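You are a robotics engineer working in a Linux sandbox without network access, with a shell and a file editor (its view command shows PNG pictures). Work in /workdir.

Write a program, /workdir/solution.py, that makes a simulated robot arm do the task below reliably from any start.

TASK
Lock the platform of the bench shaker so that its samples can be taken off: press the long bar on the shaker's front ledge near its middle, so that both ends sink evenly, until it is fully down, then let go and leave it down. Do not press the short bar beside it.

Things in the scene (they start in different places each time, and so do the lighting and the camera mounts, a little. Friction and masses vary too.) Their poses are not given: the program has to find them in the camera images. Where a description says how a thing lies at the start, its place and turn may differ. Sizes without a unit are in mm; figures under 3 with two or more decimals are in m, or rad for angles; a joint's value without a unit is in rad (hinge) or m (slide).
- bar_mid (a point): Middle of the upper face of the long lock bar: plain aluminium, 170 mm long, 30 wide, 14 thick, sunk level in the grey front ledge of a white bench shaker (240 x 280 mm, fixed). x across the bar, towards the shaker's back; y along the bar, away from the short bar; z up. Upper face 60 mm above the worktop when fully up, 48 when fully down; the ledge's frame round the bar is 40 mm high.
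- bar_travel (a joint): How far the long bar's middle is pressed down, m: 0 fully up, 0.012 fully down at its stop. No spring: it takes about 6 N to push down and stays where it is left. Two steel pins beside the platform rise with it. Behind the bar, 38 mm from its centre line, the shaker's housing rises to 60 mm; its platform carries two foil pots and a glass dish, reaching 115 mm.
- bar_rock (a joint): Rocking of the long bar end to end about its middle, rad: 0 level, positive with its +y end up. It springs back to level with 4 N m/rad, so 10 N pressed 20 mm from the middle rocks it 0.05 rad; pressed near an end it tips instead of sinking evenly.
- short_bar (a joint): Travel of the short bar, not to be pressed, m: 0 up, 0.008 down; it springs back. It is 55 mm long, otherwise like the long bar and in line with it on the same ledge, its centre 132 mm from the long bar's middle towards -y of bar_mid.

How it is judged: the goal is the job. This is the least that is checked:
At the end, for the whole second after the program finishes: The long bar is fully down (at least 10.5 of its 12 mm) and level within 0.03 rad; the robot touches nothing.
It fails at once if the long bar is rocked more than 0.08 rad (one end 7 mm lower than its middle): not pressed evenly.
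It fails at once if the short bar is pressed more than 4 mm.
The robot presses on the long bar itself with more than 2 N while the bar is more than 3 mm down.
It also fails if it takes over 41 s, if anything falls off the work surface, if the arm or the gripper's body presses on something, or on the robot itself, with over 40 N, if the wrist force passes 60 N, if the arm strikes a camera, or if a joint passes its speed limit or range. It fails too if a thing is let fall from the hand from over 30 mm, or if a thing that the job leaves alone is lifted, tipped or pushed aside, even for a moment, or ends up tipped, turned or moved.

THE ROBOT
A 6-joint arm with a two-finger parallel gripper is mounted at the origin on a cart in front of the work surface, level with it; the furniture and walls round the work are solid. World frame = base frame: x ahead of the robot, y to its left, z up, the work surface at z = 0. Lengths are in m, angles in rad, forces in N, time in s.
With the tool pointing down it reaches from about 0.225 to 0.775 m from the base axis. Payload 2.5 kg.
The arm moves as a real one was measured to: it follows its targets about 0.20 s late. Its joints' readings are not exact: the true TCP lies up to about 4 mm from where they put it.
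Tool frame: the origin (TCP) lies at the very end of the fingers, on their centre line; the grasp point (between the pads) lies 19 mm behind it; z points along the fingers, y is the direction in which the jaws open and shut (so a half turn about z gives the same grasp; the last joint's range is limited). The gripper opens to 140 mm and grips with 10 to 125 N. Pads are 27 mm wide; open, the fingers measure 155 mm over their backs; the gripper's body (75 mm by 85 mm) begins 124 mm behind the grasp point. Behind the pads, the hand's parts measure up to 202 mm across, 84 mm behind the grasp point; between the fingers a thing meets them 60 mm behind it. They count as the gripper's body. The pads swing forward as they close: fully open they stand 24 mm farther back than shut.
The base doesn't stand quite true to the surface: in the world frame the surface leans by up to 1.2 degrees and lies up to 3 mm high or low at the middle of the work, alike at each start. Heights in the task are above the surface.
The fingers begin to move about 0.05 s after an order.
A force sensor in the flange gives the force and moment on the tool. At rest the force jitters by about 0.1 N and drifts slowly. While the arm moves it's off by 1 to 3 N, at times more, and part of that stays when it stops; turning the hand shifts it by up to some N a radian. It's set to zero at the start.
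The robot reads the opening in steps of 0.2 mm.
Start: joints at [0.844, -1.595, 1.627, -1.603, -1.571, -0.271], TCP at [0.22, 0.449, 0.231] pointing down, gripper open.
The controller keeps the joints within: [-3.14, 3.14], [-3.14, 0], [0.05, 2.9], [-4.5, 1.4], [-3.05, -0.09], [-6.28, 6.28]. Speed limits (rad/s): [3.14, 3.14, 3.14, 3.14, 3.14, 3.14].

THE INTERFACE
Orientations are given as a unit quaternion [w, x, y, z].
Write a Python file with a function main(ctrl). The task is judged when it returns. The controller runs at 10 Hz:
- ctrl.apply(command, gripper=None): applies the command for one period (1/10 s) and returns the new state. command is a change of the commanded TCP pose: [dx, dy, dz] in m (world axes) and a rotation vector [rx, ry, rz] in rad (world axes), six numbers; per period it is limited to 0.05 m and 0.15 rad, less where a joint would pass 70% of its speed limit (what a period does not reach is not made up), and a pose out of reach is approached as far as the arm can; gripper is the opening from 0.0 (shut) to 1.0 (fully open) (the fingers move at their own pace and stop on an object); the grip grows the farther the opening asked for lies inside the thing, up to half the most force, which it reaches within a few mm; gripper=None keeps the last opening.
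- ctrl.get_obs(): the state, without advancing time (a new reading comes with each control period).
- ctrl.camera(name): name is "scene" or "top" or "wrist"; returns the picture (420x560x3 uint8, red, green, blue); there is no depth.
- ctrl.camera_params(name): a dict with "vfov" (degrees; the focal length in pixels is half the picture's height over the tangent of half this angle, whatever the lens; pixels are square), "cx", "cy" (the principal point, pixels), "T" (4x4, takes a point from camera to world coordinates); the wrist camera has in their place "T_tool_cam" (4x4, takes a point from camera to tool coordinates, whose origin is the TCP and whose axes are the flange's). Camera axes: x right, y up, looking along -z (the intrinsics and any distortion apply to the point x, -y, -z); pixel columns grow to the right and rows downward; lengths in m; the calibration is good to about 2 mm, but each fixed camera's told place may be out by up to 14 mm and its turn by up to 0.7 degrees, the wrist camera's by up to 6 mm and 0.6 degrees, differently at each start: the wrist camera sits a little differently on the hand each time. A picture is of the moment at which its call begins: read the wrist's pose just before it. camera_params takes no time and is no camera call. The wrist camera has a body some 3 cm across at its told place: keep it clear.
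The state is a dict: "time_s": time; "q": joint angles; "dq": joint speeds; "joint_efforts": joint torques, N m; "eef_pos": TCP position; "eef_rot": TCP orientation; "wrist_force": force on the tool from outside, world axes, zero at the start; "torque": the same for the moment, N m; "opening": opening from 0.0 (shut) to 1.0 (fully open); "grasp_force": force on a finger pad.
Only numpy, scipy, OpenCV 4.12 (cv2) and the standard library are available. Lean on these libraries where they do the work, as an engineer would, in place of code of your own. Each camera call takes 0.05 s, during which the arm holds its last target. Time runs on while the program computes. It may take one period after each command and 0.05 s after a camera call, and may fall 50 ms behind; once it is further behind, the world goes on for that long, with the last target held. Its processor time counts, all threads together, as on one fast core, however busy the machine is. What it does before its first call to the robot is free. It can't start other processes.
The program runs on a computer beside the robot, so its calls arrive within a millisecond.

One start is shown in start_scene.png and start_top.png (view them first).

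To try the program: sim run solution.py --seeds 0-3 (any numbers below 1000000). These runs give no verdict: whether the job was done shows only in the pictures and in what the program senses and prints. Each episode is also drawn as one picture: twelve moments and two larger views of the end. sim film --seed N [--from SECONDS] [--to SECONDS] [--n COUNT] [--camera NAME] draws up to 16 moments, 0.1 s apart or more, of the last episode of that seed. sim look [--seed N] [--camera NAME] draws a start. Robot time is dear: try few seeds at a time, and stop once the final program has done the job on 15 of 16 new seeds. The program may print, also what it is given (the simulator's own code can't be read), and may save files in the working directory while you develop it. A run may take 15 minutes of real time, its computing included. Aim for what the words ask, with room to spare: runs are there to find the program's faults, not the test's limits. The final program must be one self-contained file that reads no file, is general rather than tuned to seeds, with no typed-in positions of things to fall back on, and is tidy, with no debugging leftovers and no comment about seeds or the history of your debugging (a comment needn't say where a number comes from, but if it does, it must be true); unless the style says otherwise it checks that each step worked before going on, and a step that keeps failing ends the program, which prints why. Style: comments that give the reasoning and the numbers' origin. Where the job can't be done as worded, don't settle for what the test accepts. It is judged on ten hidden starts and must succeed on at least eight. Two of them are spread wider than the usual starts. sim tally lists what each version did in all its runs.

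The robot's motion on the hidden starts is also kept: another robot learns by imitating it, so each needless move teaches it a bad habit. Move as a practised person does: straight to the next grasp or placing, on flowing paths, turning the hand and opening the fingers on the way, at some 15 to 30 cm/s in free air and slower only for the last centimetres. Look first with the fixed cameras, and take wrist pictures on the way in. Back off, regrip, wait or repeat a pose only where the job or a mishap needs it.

View /workdir/start_scene.png

View /workdir/start_top.png

```bash
cd /workdir; ls -la; sim --help; nproc; python3 -c "import cv2,scipy,numpy;print(cv2.__version__,scipy.__version__,numpy.__version__)"
```

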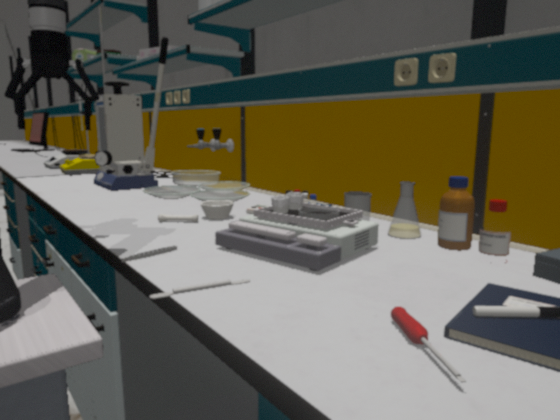

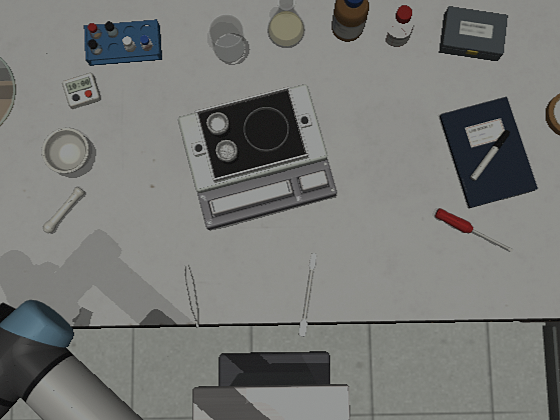

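```text
total 592
drwxr-xr-x  3 agent agent   4096 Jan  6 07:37 .
drwxr-xr-x 23 root  root    4096 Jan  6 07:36 ..
drwxr-xr-x  2 agent agent   4096 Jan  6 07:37 pics
-rw-r--r--  1 agent agent 298996 Jan  1  1970 start_scene.png
-rw-r--r--  1 agent agent 291592 Jan  1  1970 start_top.png
usage: sim [-h] {run,look,film,tally} ...

positional arguments:
  {run,look,film,tally}

options:
  -h, --help            show this help message and exit
4
4.12.0 1.16.1 2.3.5
```

```bash
cd /workdir; sim run --help; sim look --help; mkdir -p d; cat > cap.py <<'E'
import numpy as np, cv2, pickle, time, os
def main(ctrl):
    o=ctrl.get_obs()
    D={'obs':o}
    for n in ['top','scene','wrist']:
        D[n]=ctrl.camera(n); D[n+'_p']=ctrl.camera_params(n)
    print(o); print({k:v for k,v in D.items() if k.endswith('_p')})
    pickle.dump(D,open('d/cap_%d.pkl'%(time.time_ns()),'wb'))
E
sim run cap.py --seeds 0-1; ls d pics
```

```text
usage: sim run [-h] [--seeds SEEDS] [--film] program

positional arguments:
  program

options:
  -h, --help     show this help message and exit
  --seeds SEEDS
  --film
usage: sim look [-h] [--seed SEED] [--camera CAMERA]

options:
  -h, --help       show this help message and exit
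  --seed SEED
  --camera CAMERA
seed 0: ran (1.45 s)
  peaks (forces smoothed over 0.04 s; joint_speed as a share of its limit): {'wrist_N': 0.02, 'joint_speed': 0.0}
  printed:
    {'time_s': 0.0, 'q': array([ 0.843672, -1.594512,  1.627248, -1.603488, -1.5708  , -0.271368]), 'dq': array([ 5.41835403e-04, -9.45307339e-05, -6.02934506e-04, -6.25360602e-04,
           -3.93988794e-04, -9.59011284e-05]), 'joint_efforts': array([-5.42131055e-01, -2.22904211e+01, -2.37214335e+01, -2.65124484e+00,
           -3.84124179e-02,  1.61839347e-03]), 'eef_pos': array([0.22008625, 0.44894235, 0.23117984]), 'eef_rot': array([ 8.01782351e-06,  8.48569846e-01,  5.29083374e-01, -2.07437654e-05]), 'wrist_force': array([0., 0., 0.]), 'torque': array([-4.91877605e-05, -6.92087504e-04,  4.18650929e-04]), 'grasp_force': 0.0, 'opening': 1.0006857142857142}
    {'top_p': {'vfov': 34.87092552943449, 'cx': 279.8626830551338, 'cy': 211.5837028723842, 'T': array([[-3.06005322e-03,  9.90999960e-01, -1.33827185e-01,
             3.54528681e-01],
           [-9.99995034e-01, -3.13344750e-03, -3.37811236e-04,
            -7.46725712e-03],
           [-7.54111381e-04,  1.33825487e-01,  9.91004627e-01,
             1.39839024e+00],
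           [ 0.00000000e+00,  0.00000000e+00,  0.00000000e+00,
             1.00000000e+00]])}, 'scene_p': {'vfov': 50.521709076878075, 'cx': 274.9676782950603, 'cy': 206.8896100097681, 'T': array([[ 0.82332538,  0.16273776, -0.54373867,  0.03677236],
           [-0.56497045,  0.14340904, -0.81255291, -0.74035049],
           [-0.054256  ,  0.97619172,  0.21001433,  0.28082213],
           [ 0.        ,  0.        ,  0.        ,  1.        ]])}, 'wrist_p': {'vfov': 48.75184766669257, 'cx': 279.0538590506576, 'cy': 210.4051368556284, 'T_tool_cam': array([[-9.99117834e-04,  9.69629055e-01,  2.44578203e-01,
             8.14391403e-02],
           [ 9.99999411e-01,  1.07268440e-03, -1.67589394e-04,
             5.57867657e-04],
           [-4.24854767e-04,  2.44577891e-01, -9.69629555e-01,
            -2.22791217e-01],
           [ 0.00000000e+00,  0.00000000e+00,  0.00000000e+00,
             1.00000000e+00]])}}
seed 1: ran (1.45 s)
  peaks (forces smoothed over 0.04 s; joint_speed as a share of its limit): {'wrist_N': 0.02, 'joint_speed': 0.0}
  printed:
    {'time_s': 0.0, 'q': array([ 0.843708, -1.594488,  1.6272  , -1.603524, -1.570788, -0.271284]), 'dq': array([ 0.00010148,  0.00021589, -0.00050901, -0.00038683,  0.0008314 ,
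            0.00045973]), 'joint_efforts': array([-5.41243217e-01, -2.22957898e+01, -2.37194071e+01, -2.65063682e+00,
           -3.38881934e-02,  3.79335357e-03]), 'eef_pos': array([0.2200877 , 0.44897628, 0.23119548]), 'eef_rot': array([-6.20646362e-06,  8.48582544e-01,  5.29063008e-01,  6.34239917e-06]), 'wrist_force': array([0., 0., 0.]), 'torque': array([0.00802169, 0.00534748, 0.00302266]), 'grasp_force': 0.0, 'opening': 1.0006857142857142}
    {'top_p': {'vfov': 34.87092552943449, 'cx': 279.8626830551338, 'cy': 211.5837028723842, 'T': array([[-1.89113359e-02,  9.93735579e-01, -1.10145181e-01,
             3.44203446e-01],
           [-9.99816534e-01, -1.91314385e-02, -9.41710145e-04,
            -1.51131528e-02],
           [-3.04304664e-03,  1.10107164e-01,  9.93915063e-01,
             1.38773398e+00],
           [ 0.00000000e+00,  0.00000000e+00,  0.00000000e+00,
             1.00000000e+00]])}, 'scene_p': {'vfov': 50.521709076878075, 'cx': 274.9676782950603, 'cy': 206.8896100097681, 'T': array([[ 0.82258821,  0.14004316, -0.55112299,  0.05630492],
           [-0.56825034,  0.16668753, -0.80579577, -0.71961696],
           [-0.02098086,  0.97601392,  0.21669477,  0.27549979],
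           [ 0.        ,  0.        ,  0.        ,  1.        ]])}, 'wrist_p': {'vfov': 48.75184766669257, 'cx': 279.0538590506576, 'cy': 210.4051368556284, 'T_tool_cam': array([[-9.99117834e-04,  9.69629055e-01,  2.44578203e-01,
             8.14398178e-02],
           [ 9.99999411e-01,  1.07268440e-03, -1.67589394e-04,
             5.51401844e-04],
           [-4.24854767e-04,  2.44577891e-01, -9.69629555e-01,
            -2.22788556e-01],
           [ 0.00000000e+00,  0.00000000e+00,  0.00000000e+00,
             1.00000000e+00]])}}
2 run
d:
cap_1799221043922382119.pkl
cap_1799221043934949318.pkl

pics:
```

```bash
cd /workdir; sim run cap.py --seeds 2-11 | grep seed; ls pics; cat > v.py <<'E'
import pickle,glob,cv2,numpy as np
fs=sorted(glob.glob('d/cap_*'))
Ds=[pickle.load(open(f,'rb')) for f in fs]
for n in ['top','scene']:
  im=np.vstack([np.hstack([D[n] for D in Ds[i:i+4]]) for i in (0,4,8)])
  cv2.imwrite(n+'s.png',im[...,::-1])
cv2.imwrite('z.png',cv2.resize(Ds[0]['top'][50:260,140:400,::-1],None,fx=5,fy=5,interpolation=cv2.INTER_CUBIC))
cv2.imwrite('w.png',Ds[0]['wrist'][...,::-1])
E
python3 v.py
```

View /workdir/tops.png

View /workdir/scenes.png

View /workdir/z.png

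View /workdir/w.png

```text
seed 2: ran (1.45 s)
seed 3: ran (1.45 s)
seed 4: ran (1.45 s)
seed 5: ran (1.45 s)
seed 6: ran (1.45 s)
seed 7: ran (1.45 s)
seed 8: ran (1.45 s)
seed 9: ran (1.45 s)
seed 10: ran (1.45 s)
seed 11: ran (1.45 s)
```

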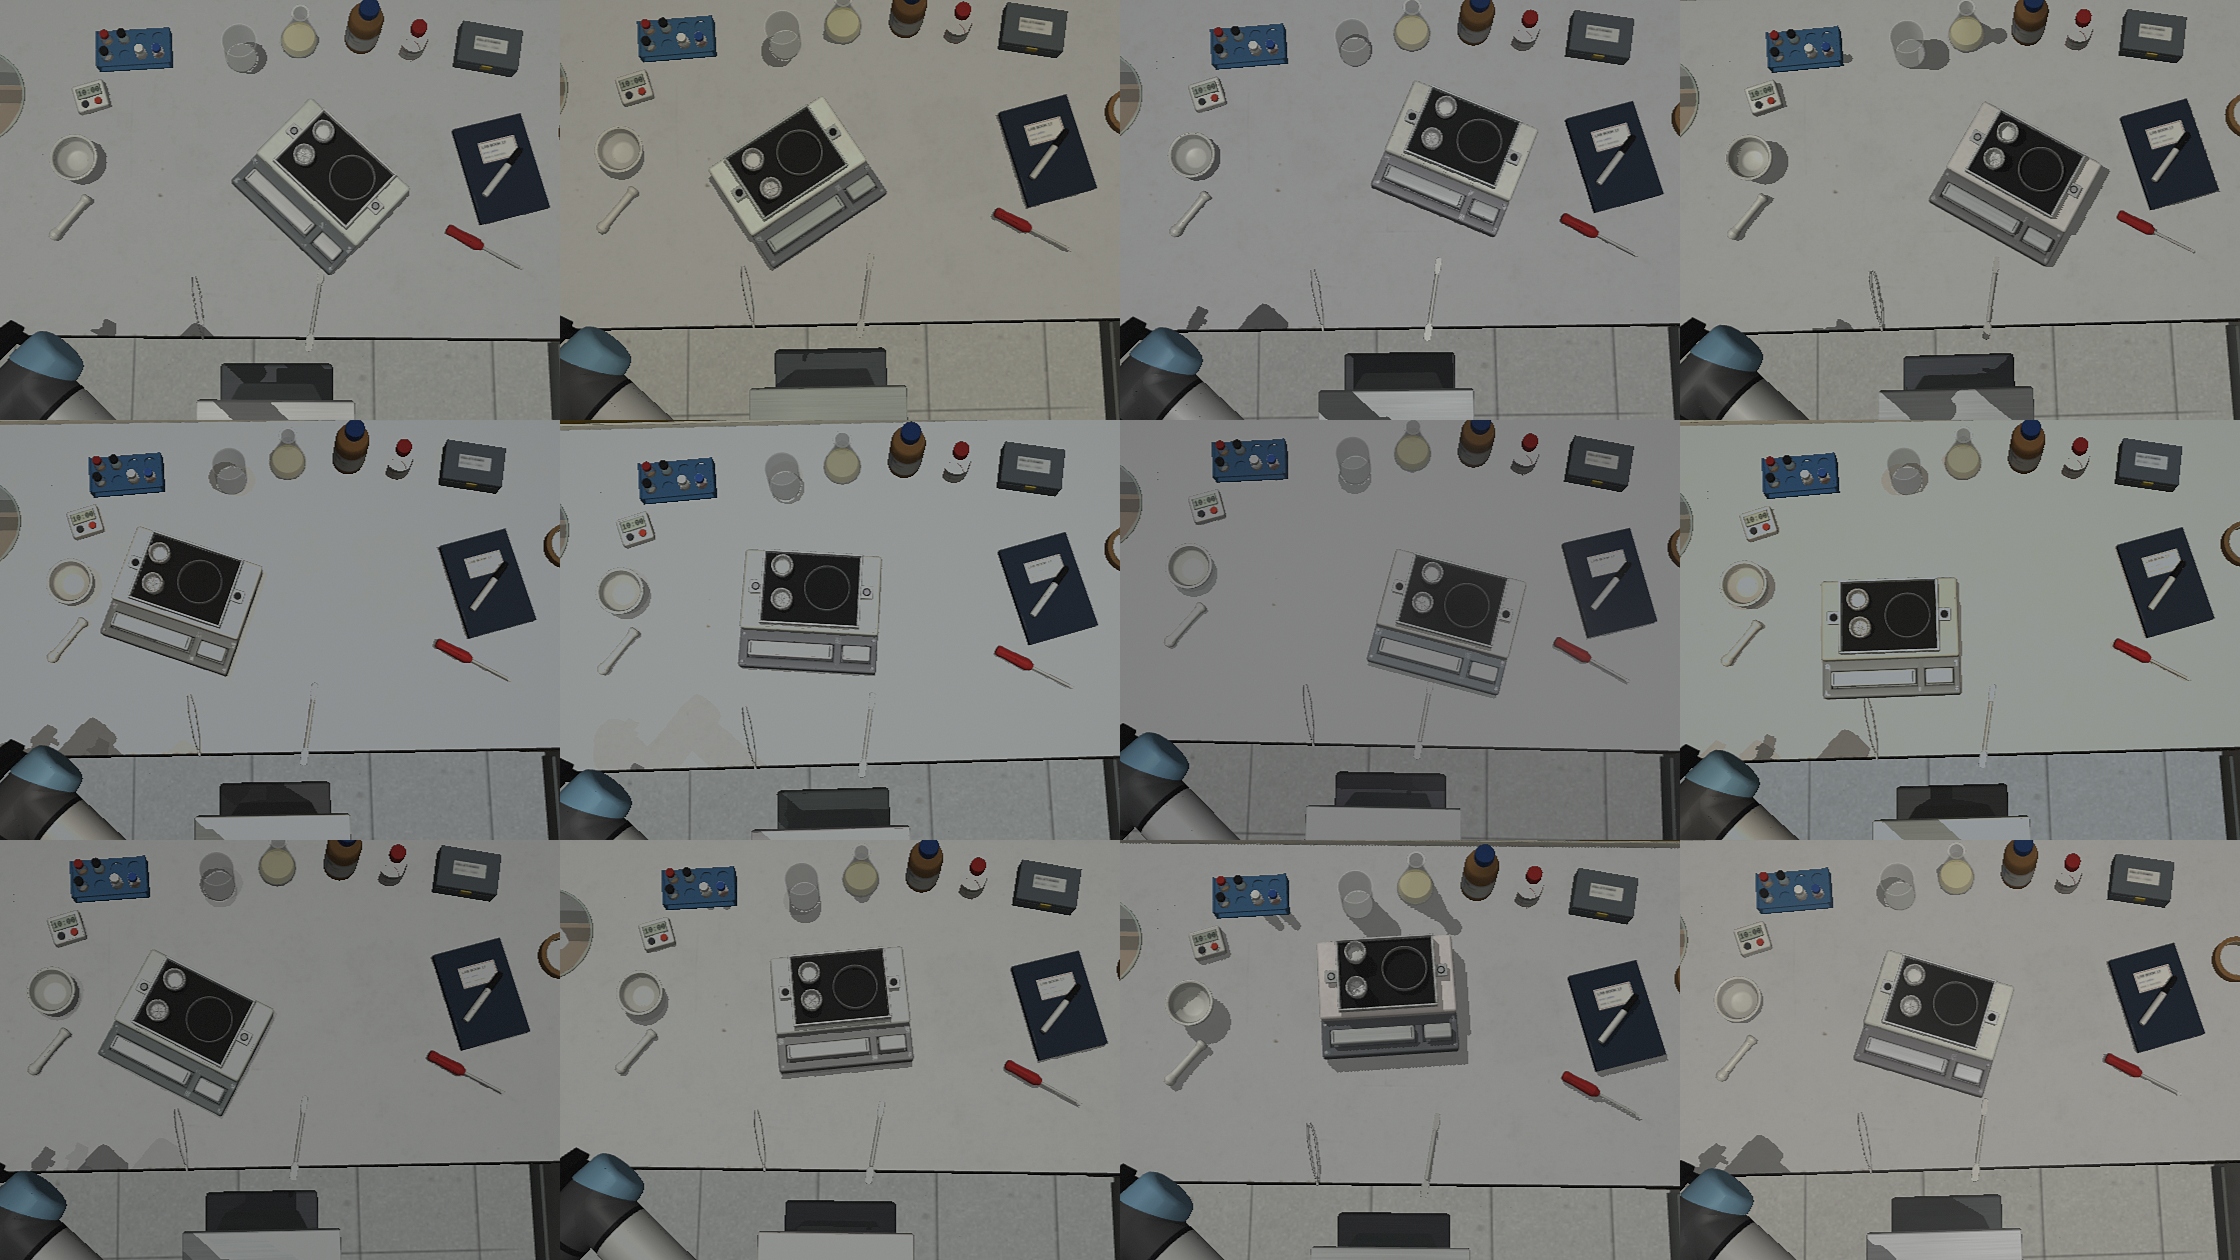

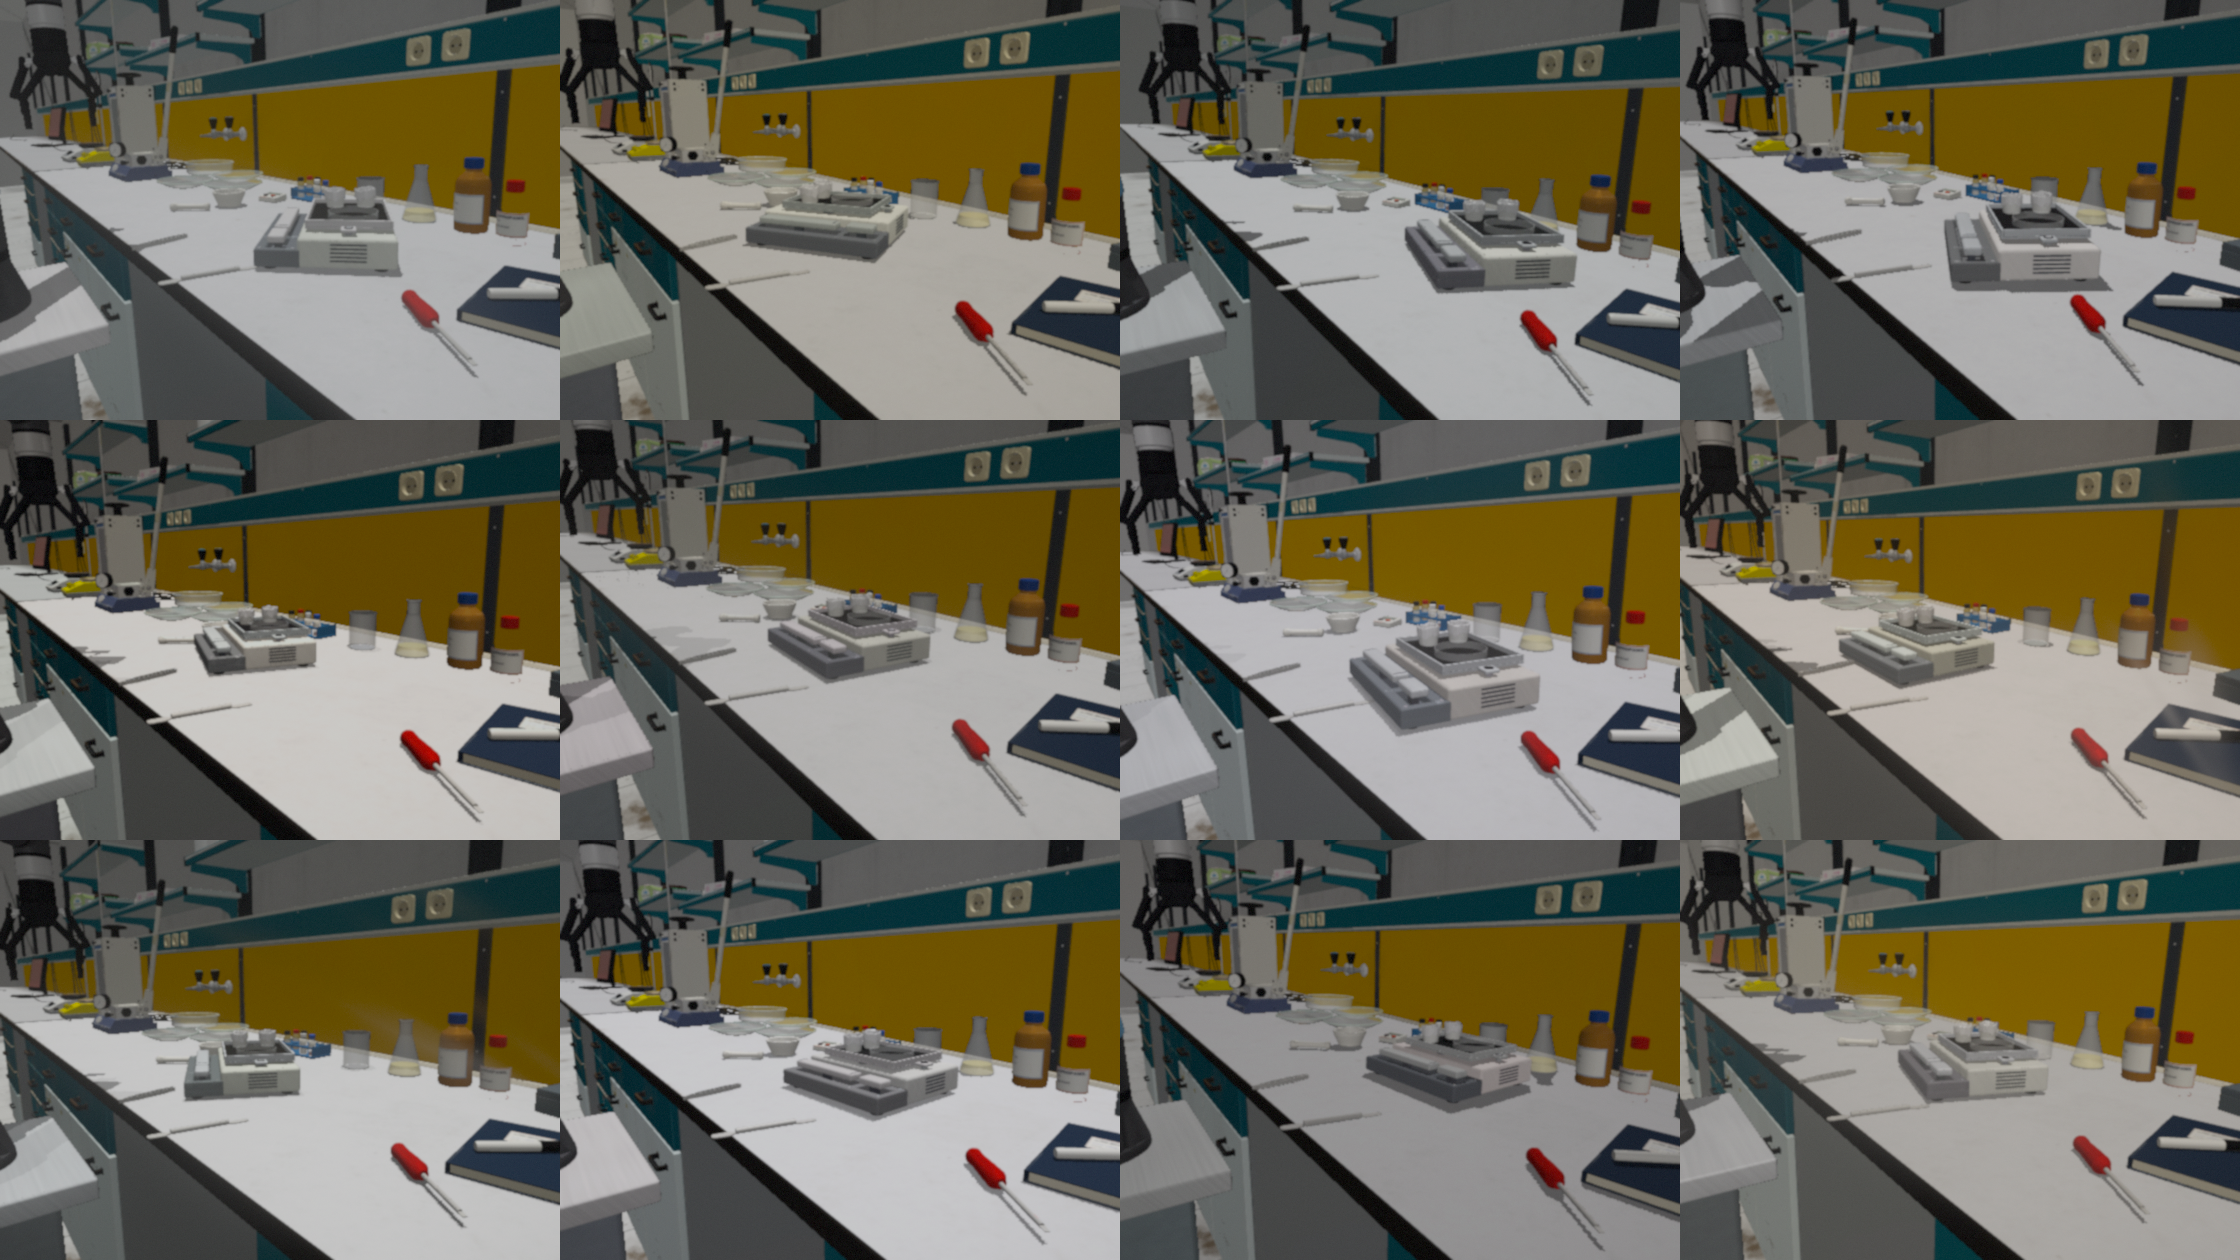

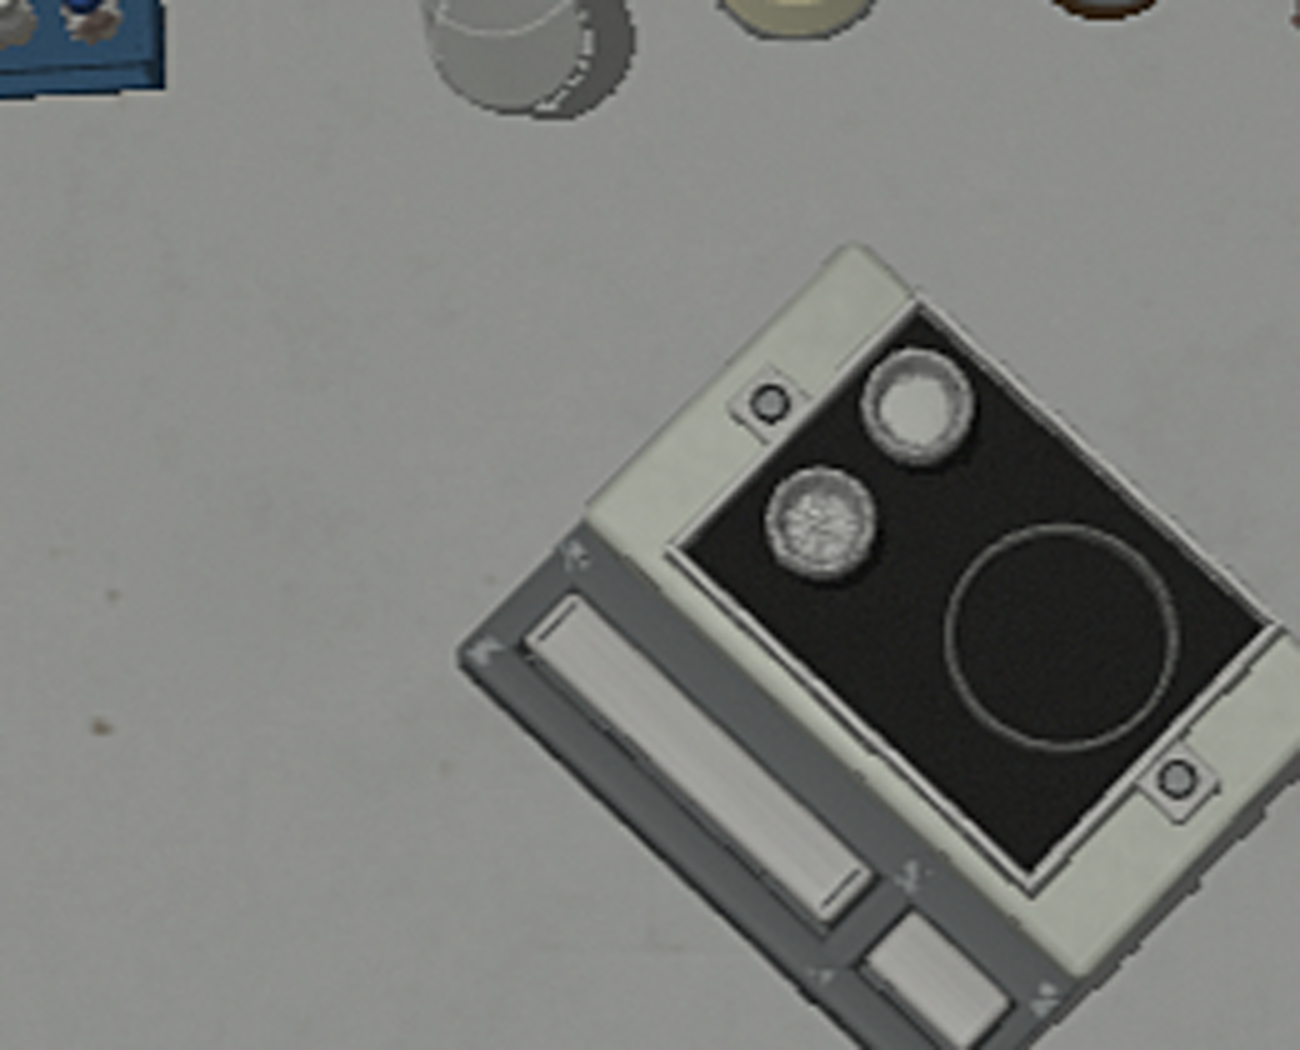

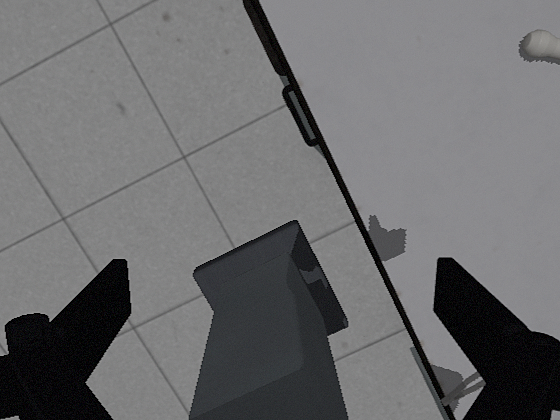

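```bash
cd /workdir; cat > v2.py <<'E'
import pickle,glob,cv2,numpy as np
fs=sorted(glob.glob('d/cap_*'))
Ds=[pickle.load(open(f,'rb')) for f in fs]
def P(p,T):
    f=210/np.tan(np.radians(p['vfov'])/2)
    K=np.array([[f,0,p['cx']],[0,f,p['cy']],[0,0,1]])
    return K@np.diag([1,-1,-1])@np.linalg.inv(T)[:3]
out=[]
for D in Ds:
    M=P(D['top_p'],D['top_p']['T'])
    g=D['top'].max(2)
    m=(g<0.42*np.median(g)).astype(np.uint8)
    m=cv2.morphologyEx(m,cv2.MORPH_CLOSE,np.ones((3,3)));m=cv2.morphologyEx(m,cv2.MORPH_OPEN,np.ones((3,3)))
    cs,_=cv2.findContours(m,cv2.RETR_EXTERNAL,cv2.CHAIN_APPROX_NONE)
    H=M@np.array([[1,0,0],[0,1,0],[0,0,.08],[0,0,1]])
    best=None
    for c in cs:
        w=cv2.perspectiveTransform(c.astype(np.float32),np.linalg.inv(H))
        r=cv2.minAreaRect(w*1000)
        e=abs(max(r[1])-190)+abs(min(r[1])-140)
        if best is None or e<best[0]: best=(e,r)
    r=best[1]; a=np.radians(r[2]+(90 if r[1][0]>r[1][1] else 0)); a=(a+np.pi/2)%np.pi-np.pi/2
    print(np.round(r[0]),np.round(r[1]),np.degrees(a))
    c,s=np.cos(a),np.sin(a)
    A=np.array([[c,-s,r[0][0]/1e3],[s,c,r[0][1]/1e3],[0,0,.06],[0,0,1]])@np.array([[0,-.001,.12],[-.001,0,.18],[0,0,1]])
    out.append(cv2.warpPerspective(D['top'],M@A,(360,320),flags=cv2.INTER_CUBIC|cv2.WARP_INVERSE_MAP))
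cv2.imwrite('z.png',np.vstack([np.hstack(out[i:i+4]) for i in (0,4,8)])[...,::-1])
cv2.imwrite('w.png',cv2.resize(np.mean(out,0)[...,::-1]*1.4,None,fx=3,fy=3))
E
python3 v2.py
```

View /workdir/z.png

View /workdir/w.png

```text
[ 622. -116.] [190. 138.] -43.74470901489257
[590.  90.] [147. 190.] 32.50594329833985
[ 662. -154.] [191. 149.] -23.072891235351577
[ 615. -153.] [193. 149.] -30.686466217041048
[630. 165.] [195. 147.] -20.22897338867187
[613.  29.] [189. 146.] -5.444557189941398
[ 571. -136.] [191. 146.] -13.225463867187486
[559. 109.] [148. 191.] 0.28938809037208196
[587. 127.] [198. 147.] -27.37742996215821
[662.   2.] [148. 191.] 5.646371841430658
[680.  14.] [147. 190.] 4.303932189941403
[614.   3.] [190. 144.] -18.405693054199215
[ WARN:0@0.205] global loadsave.cpp:1063 imwrite_ Unsupported depth image for selected encoder is fallbacked to CV_8U.
```

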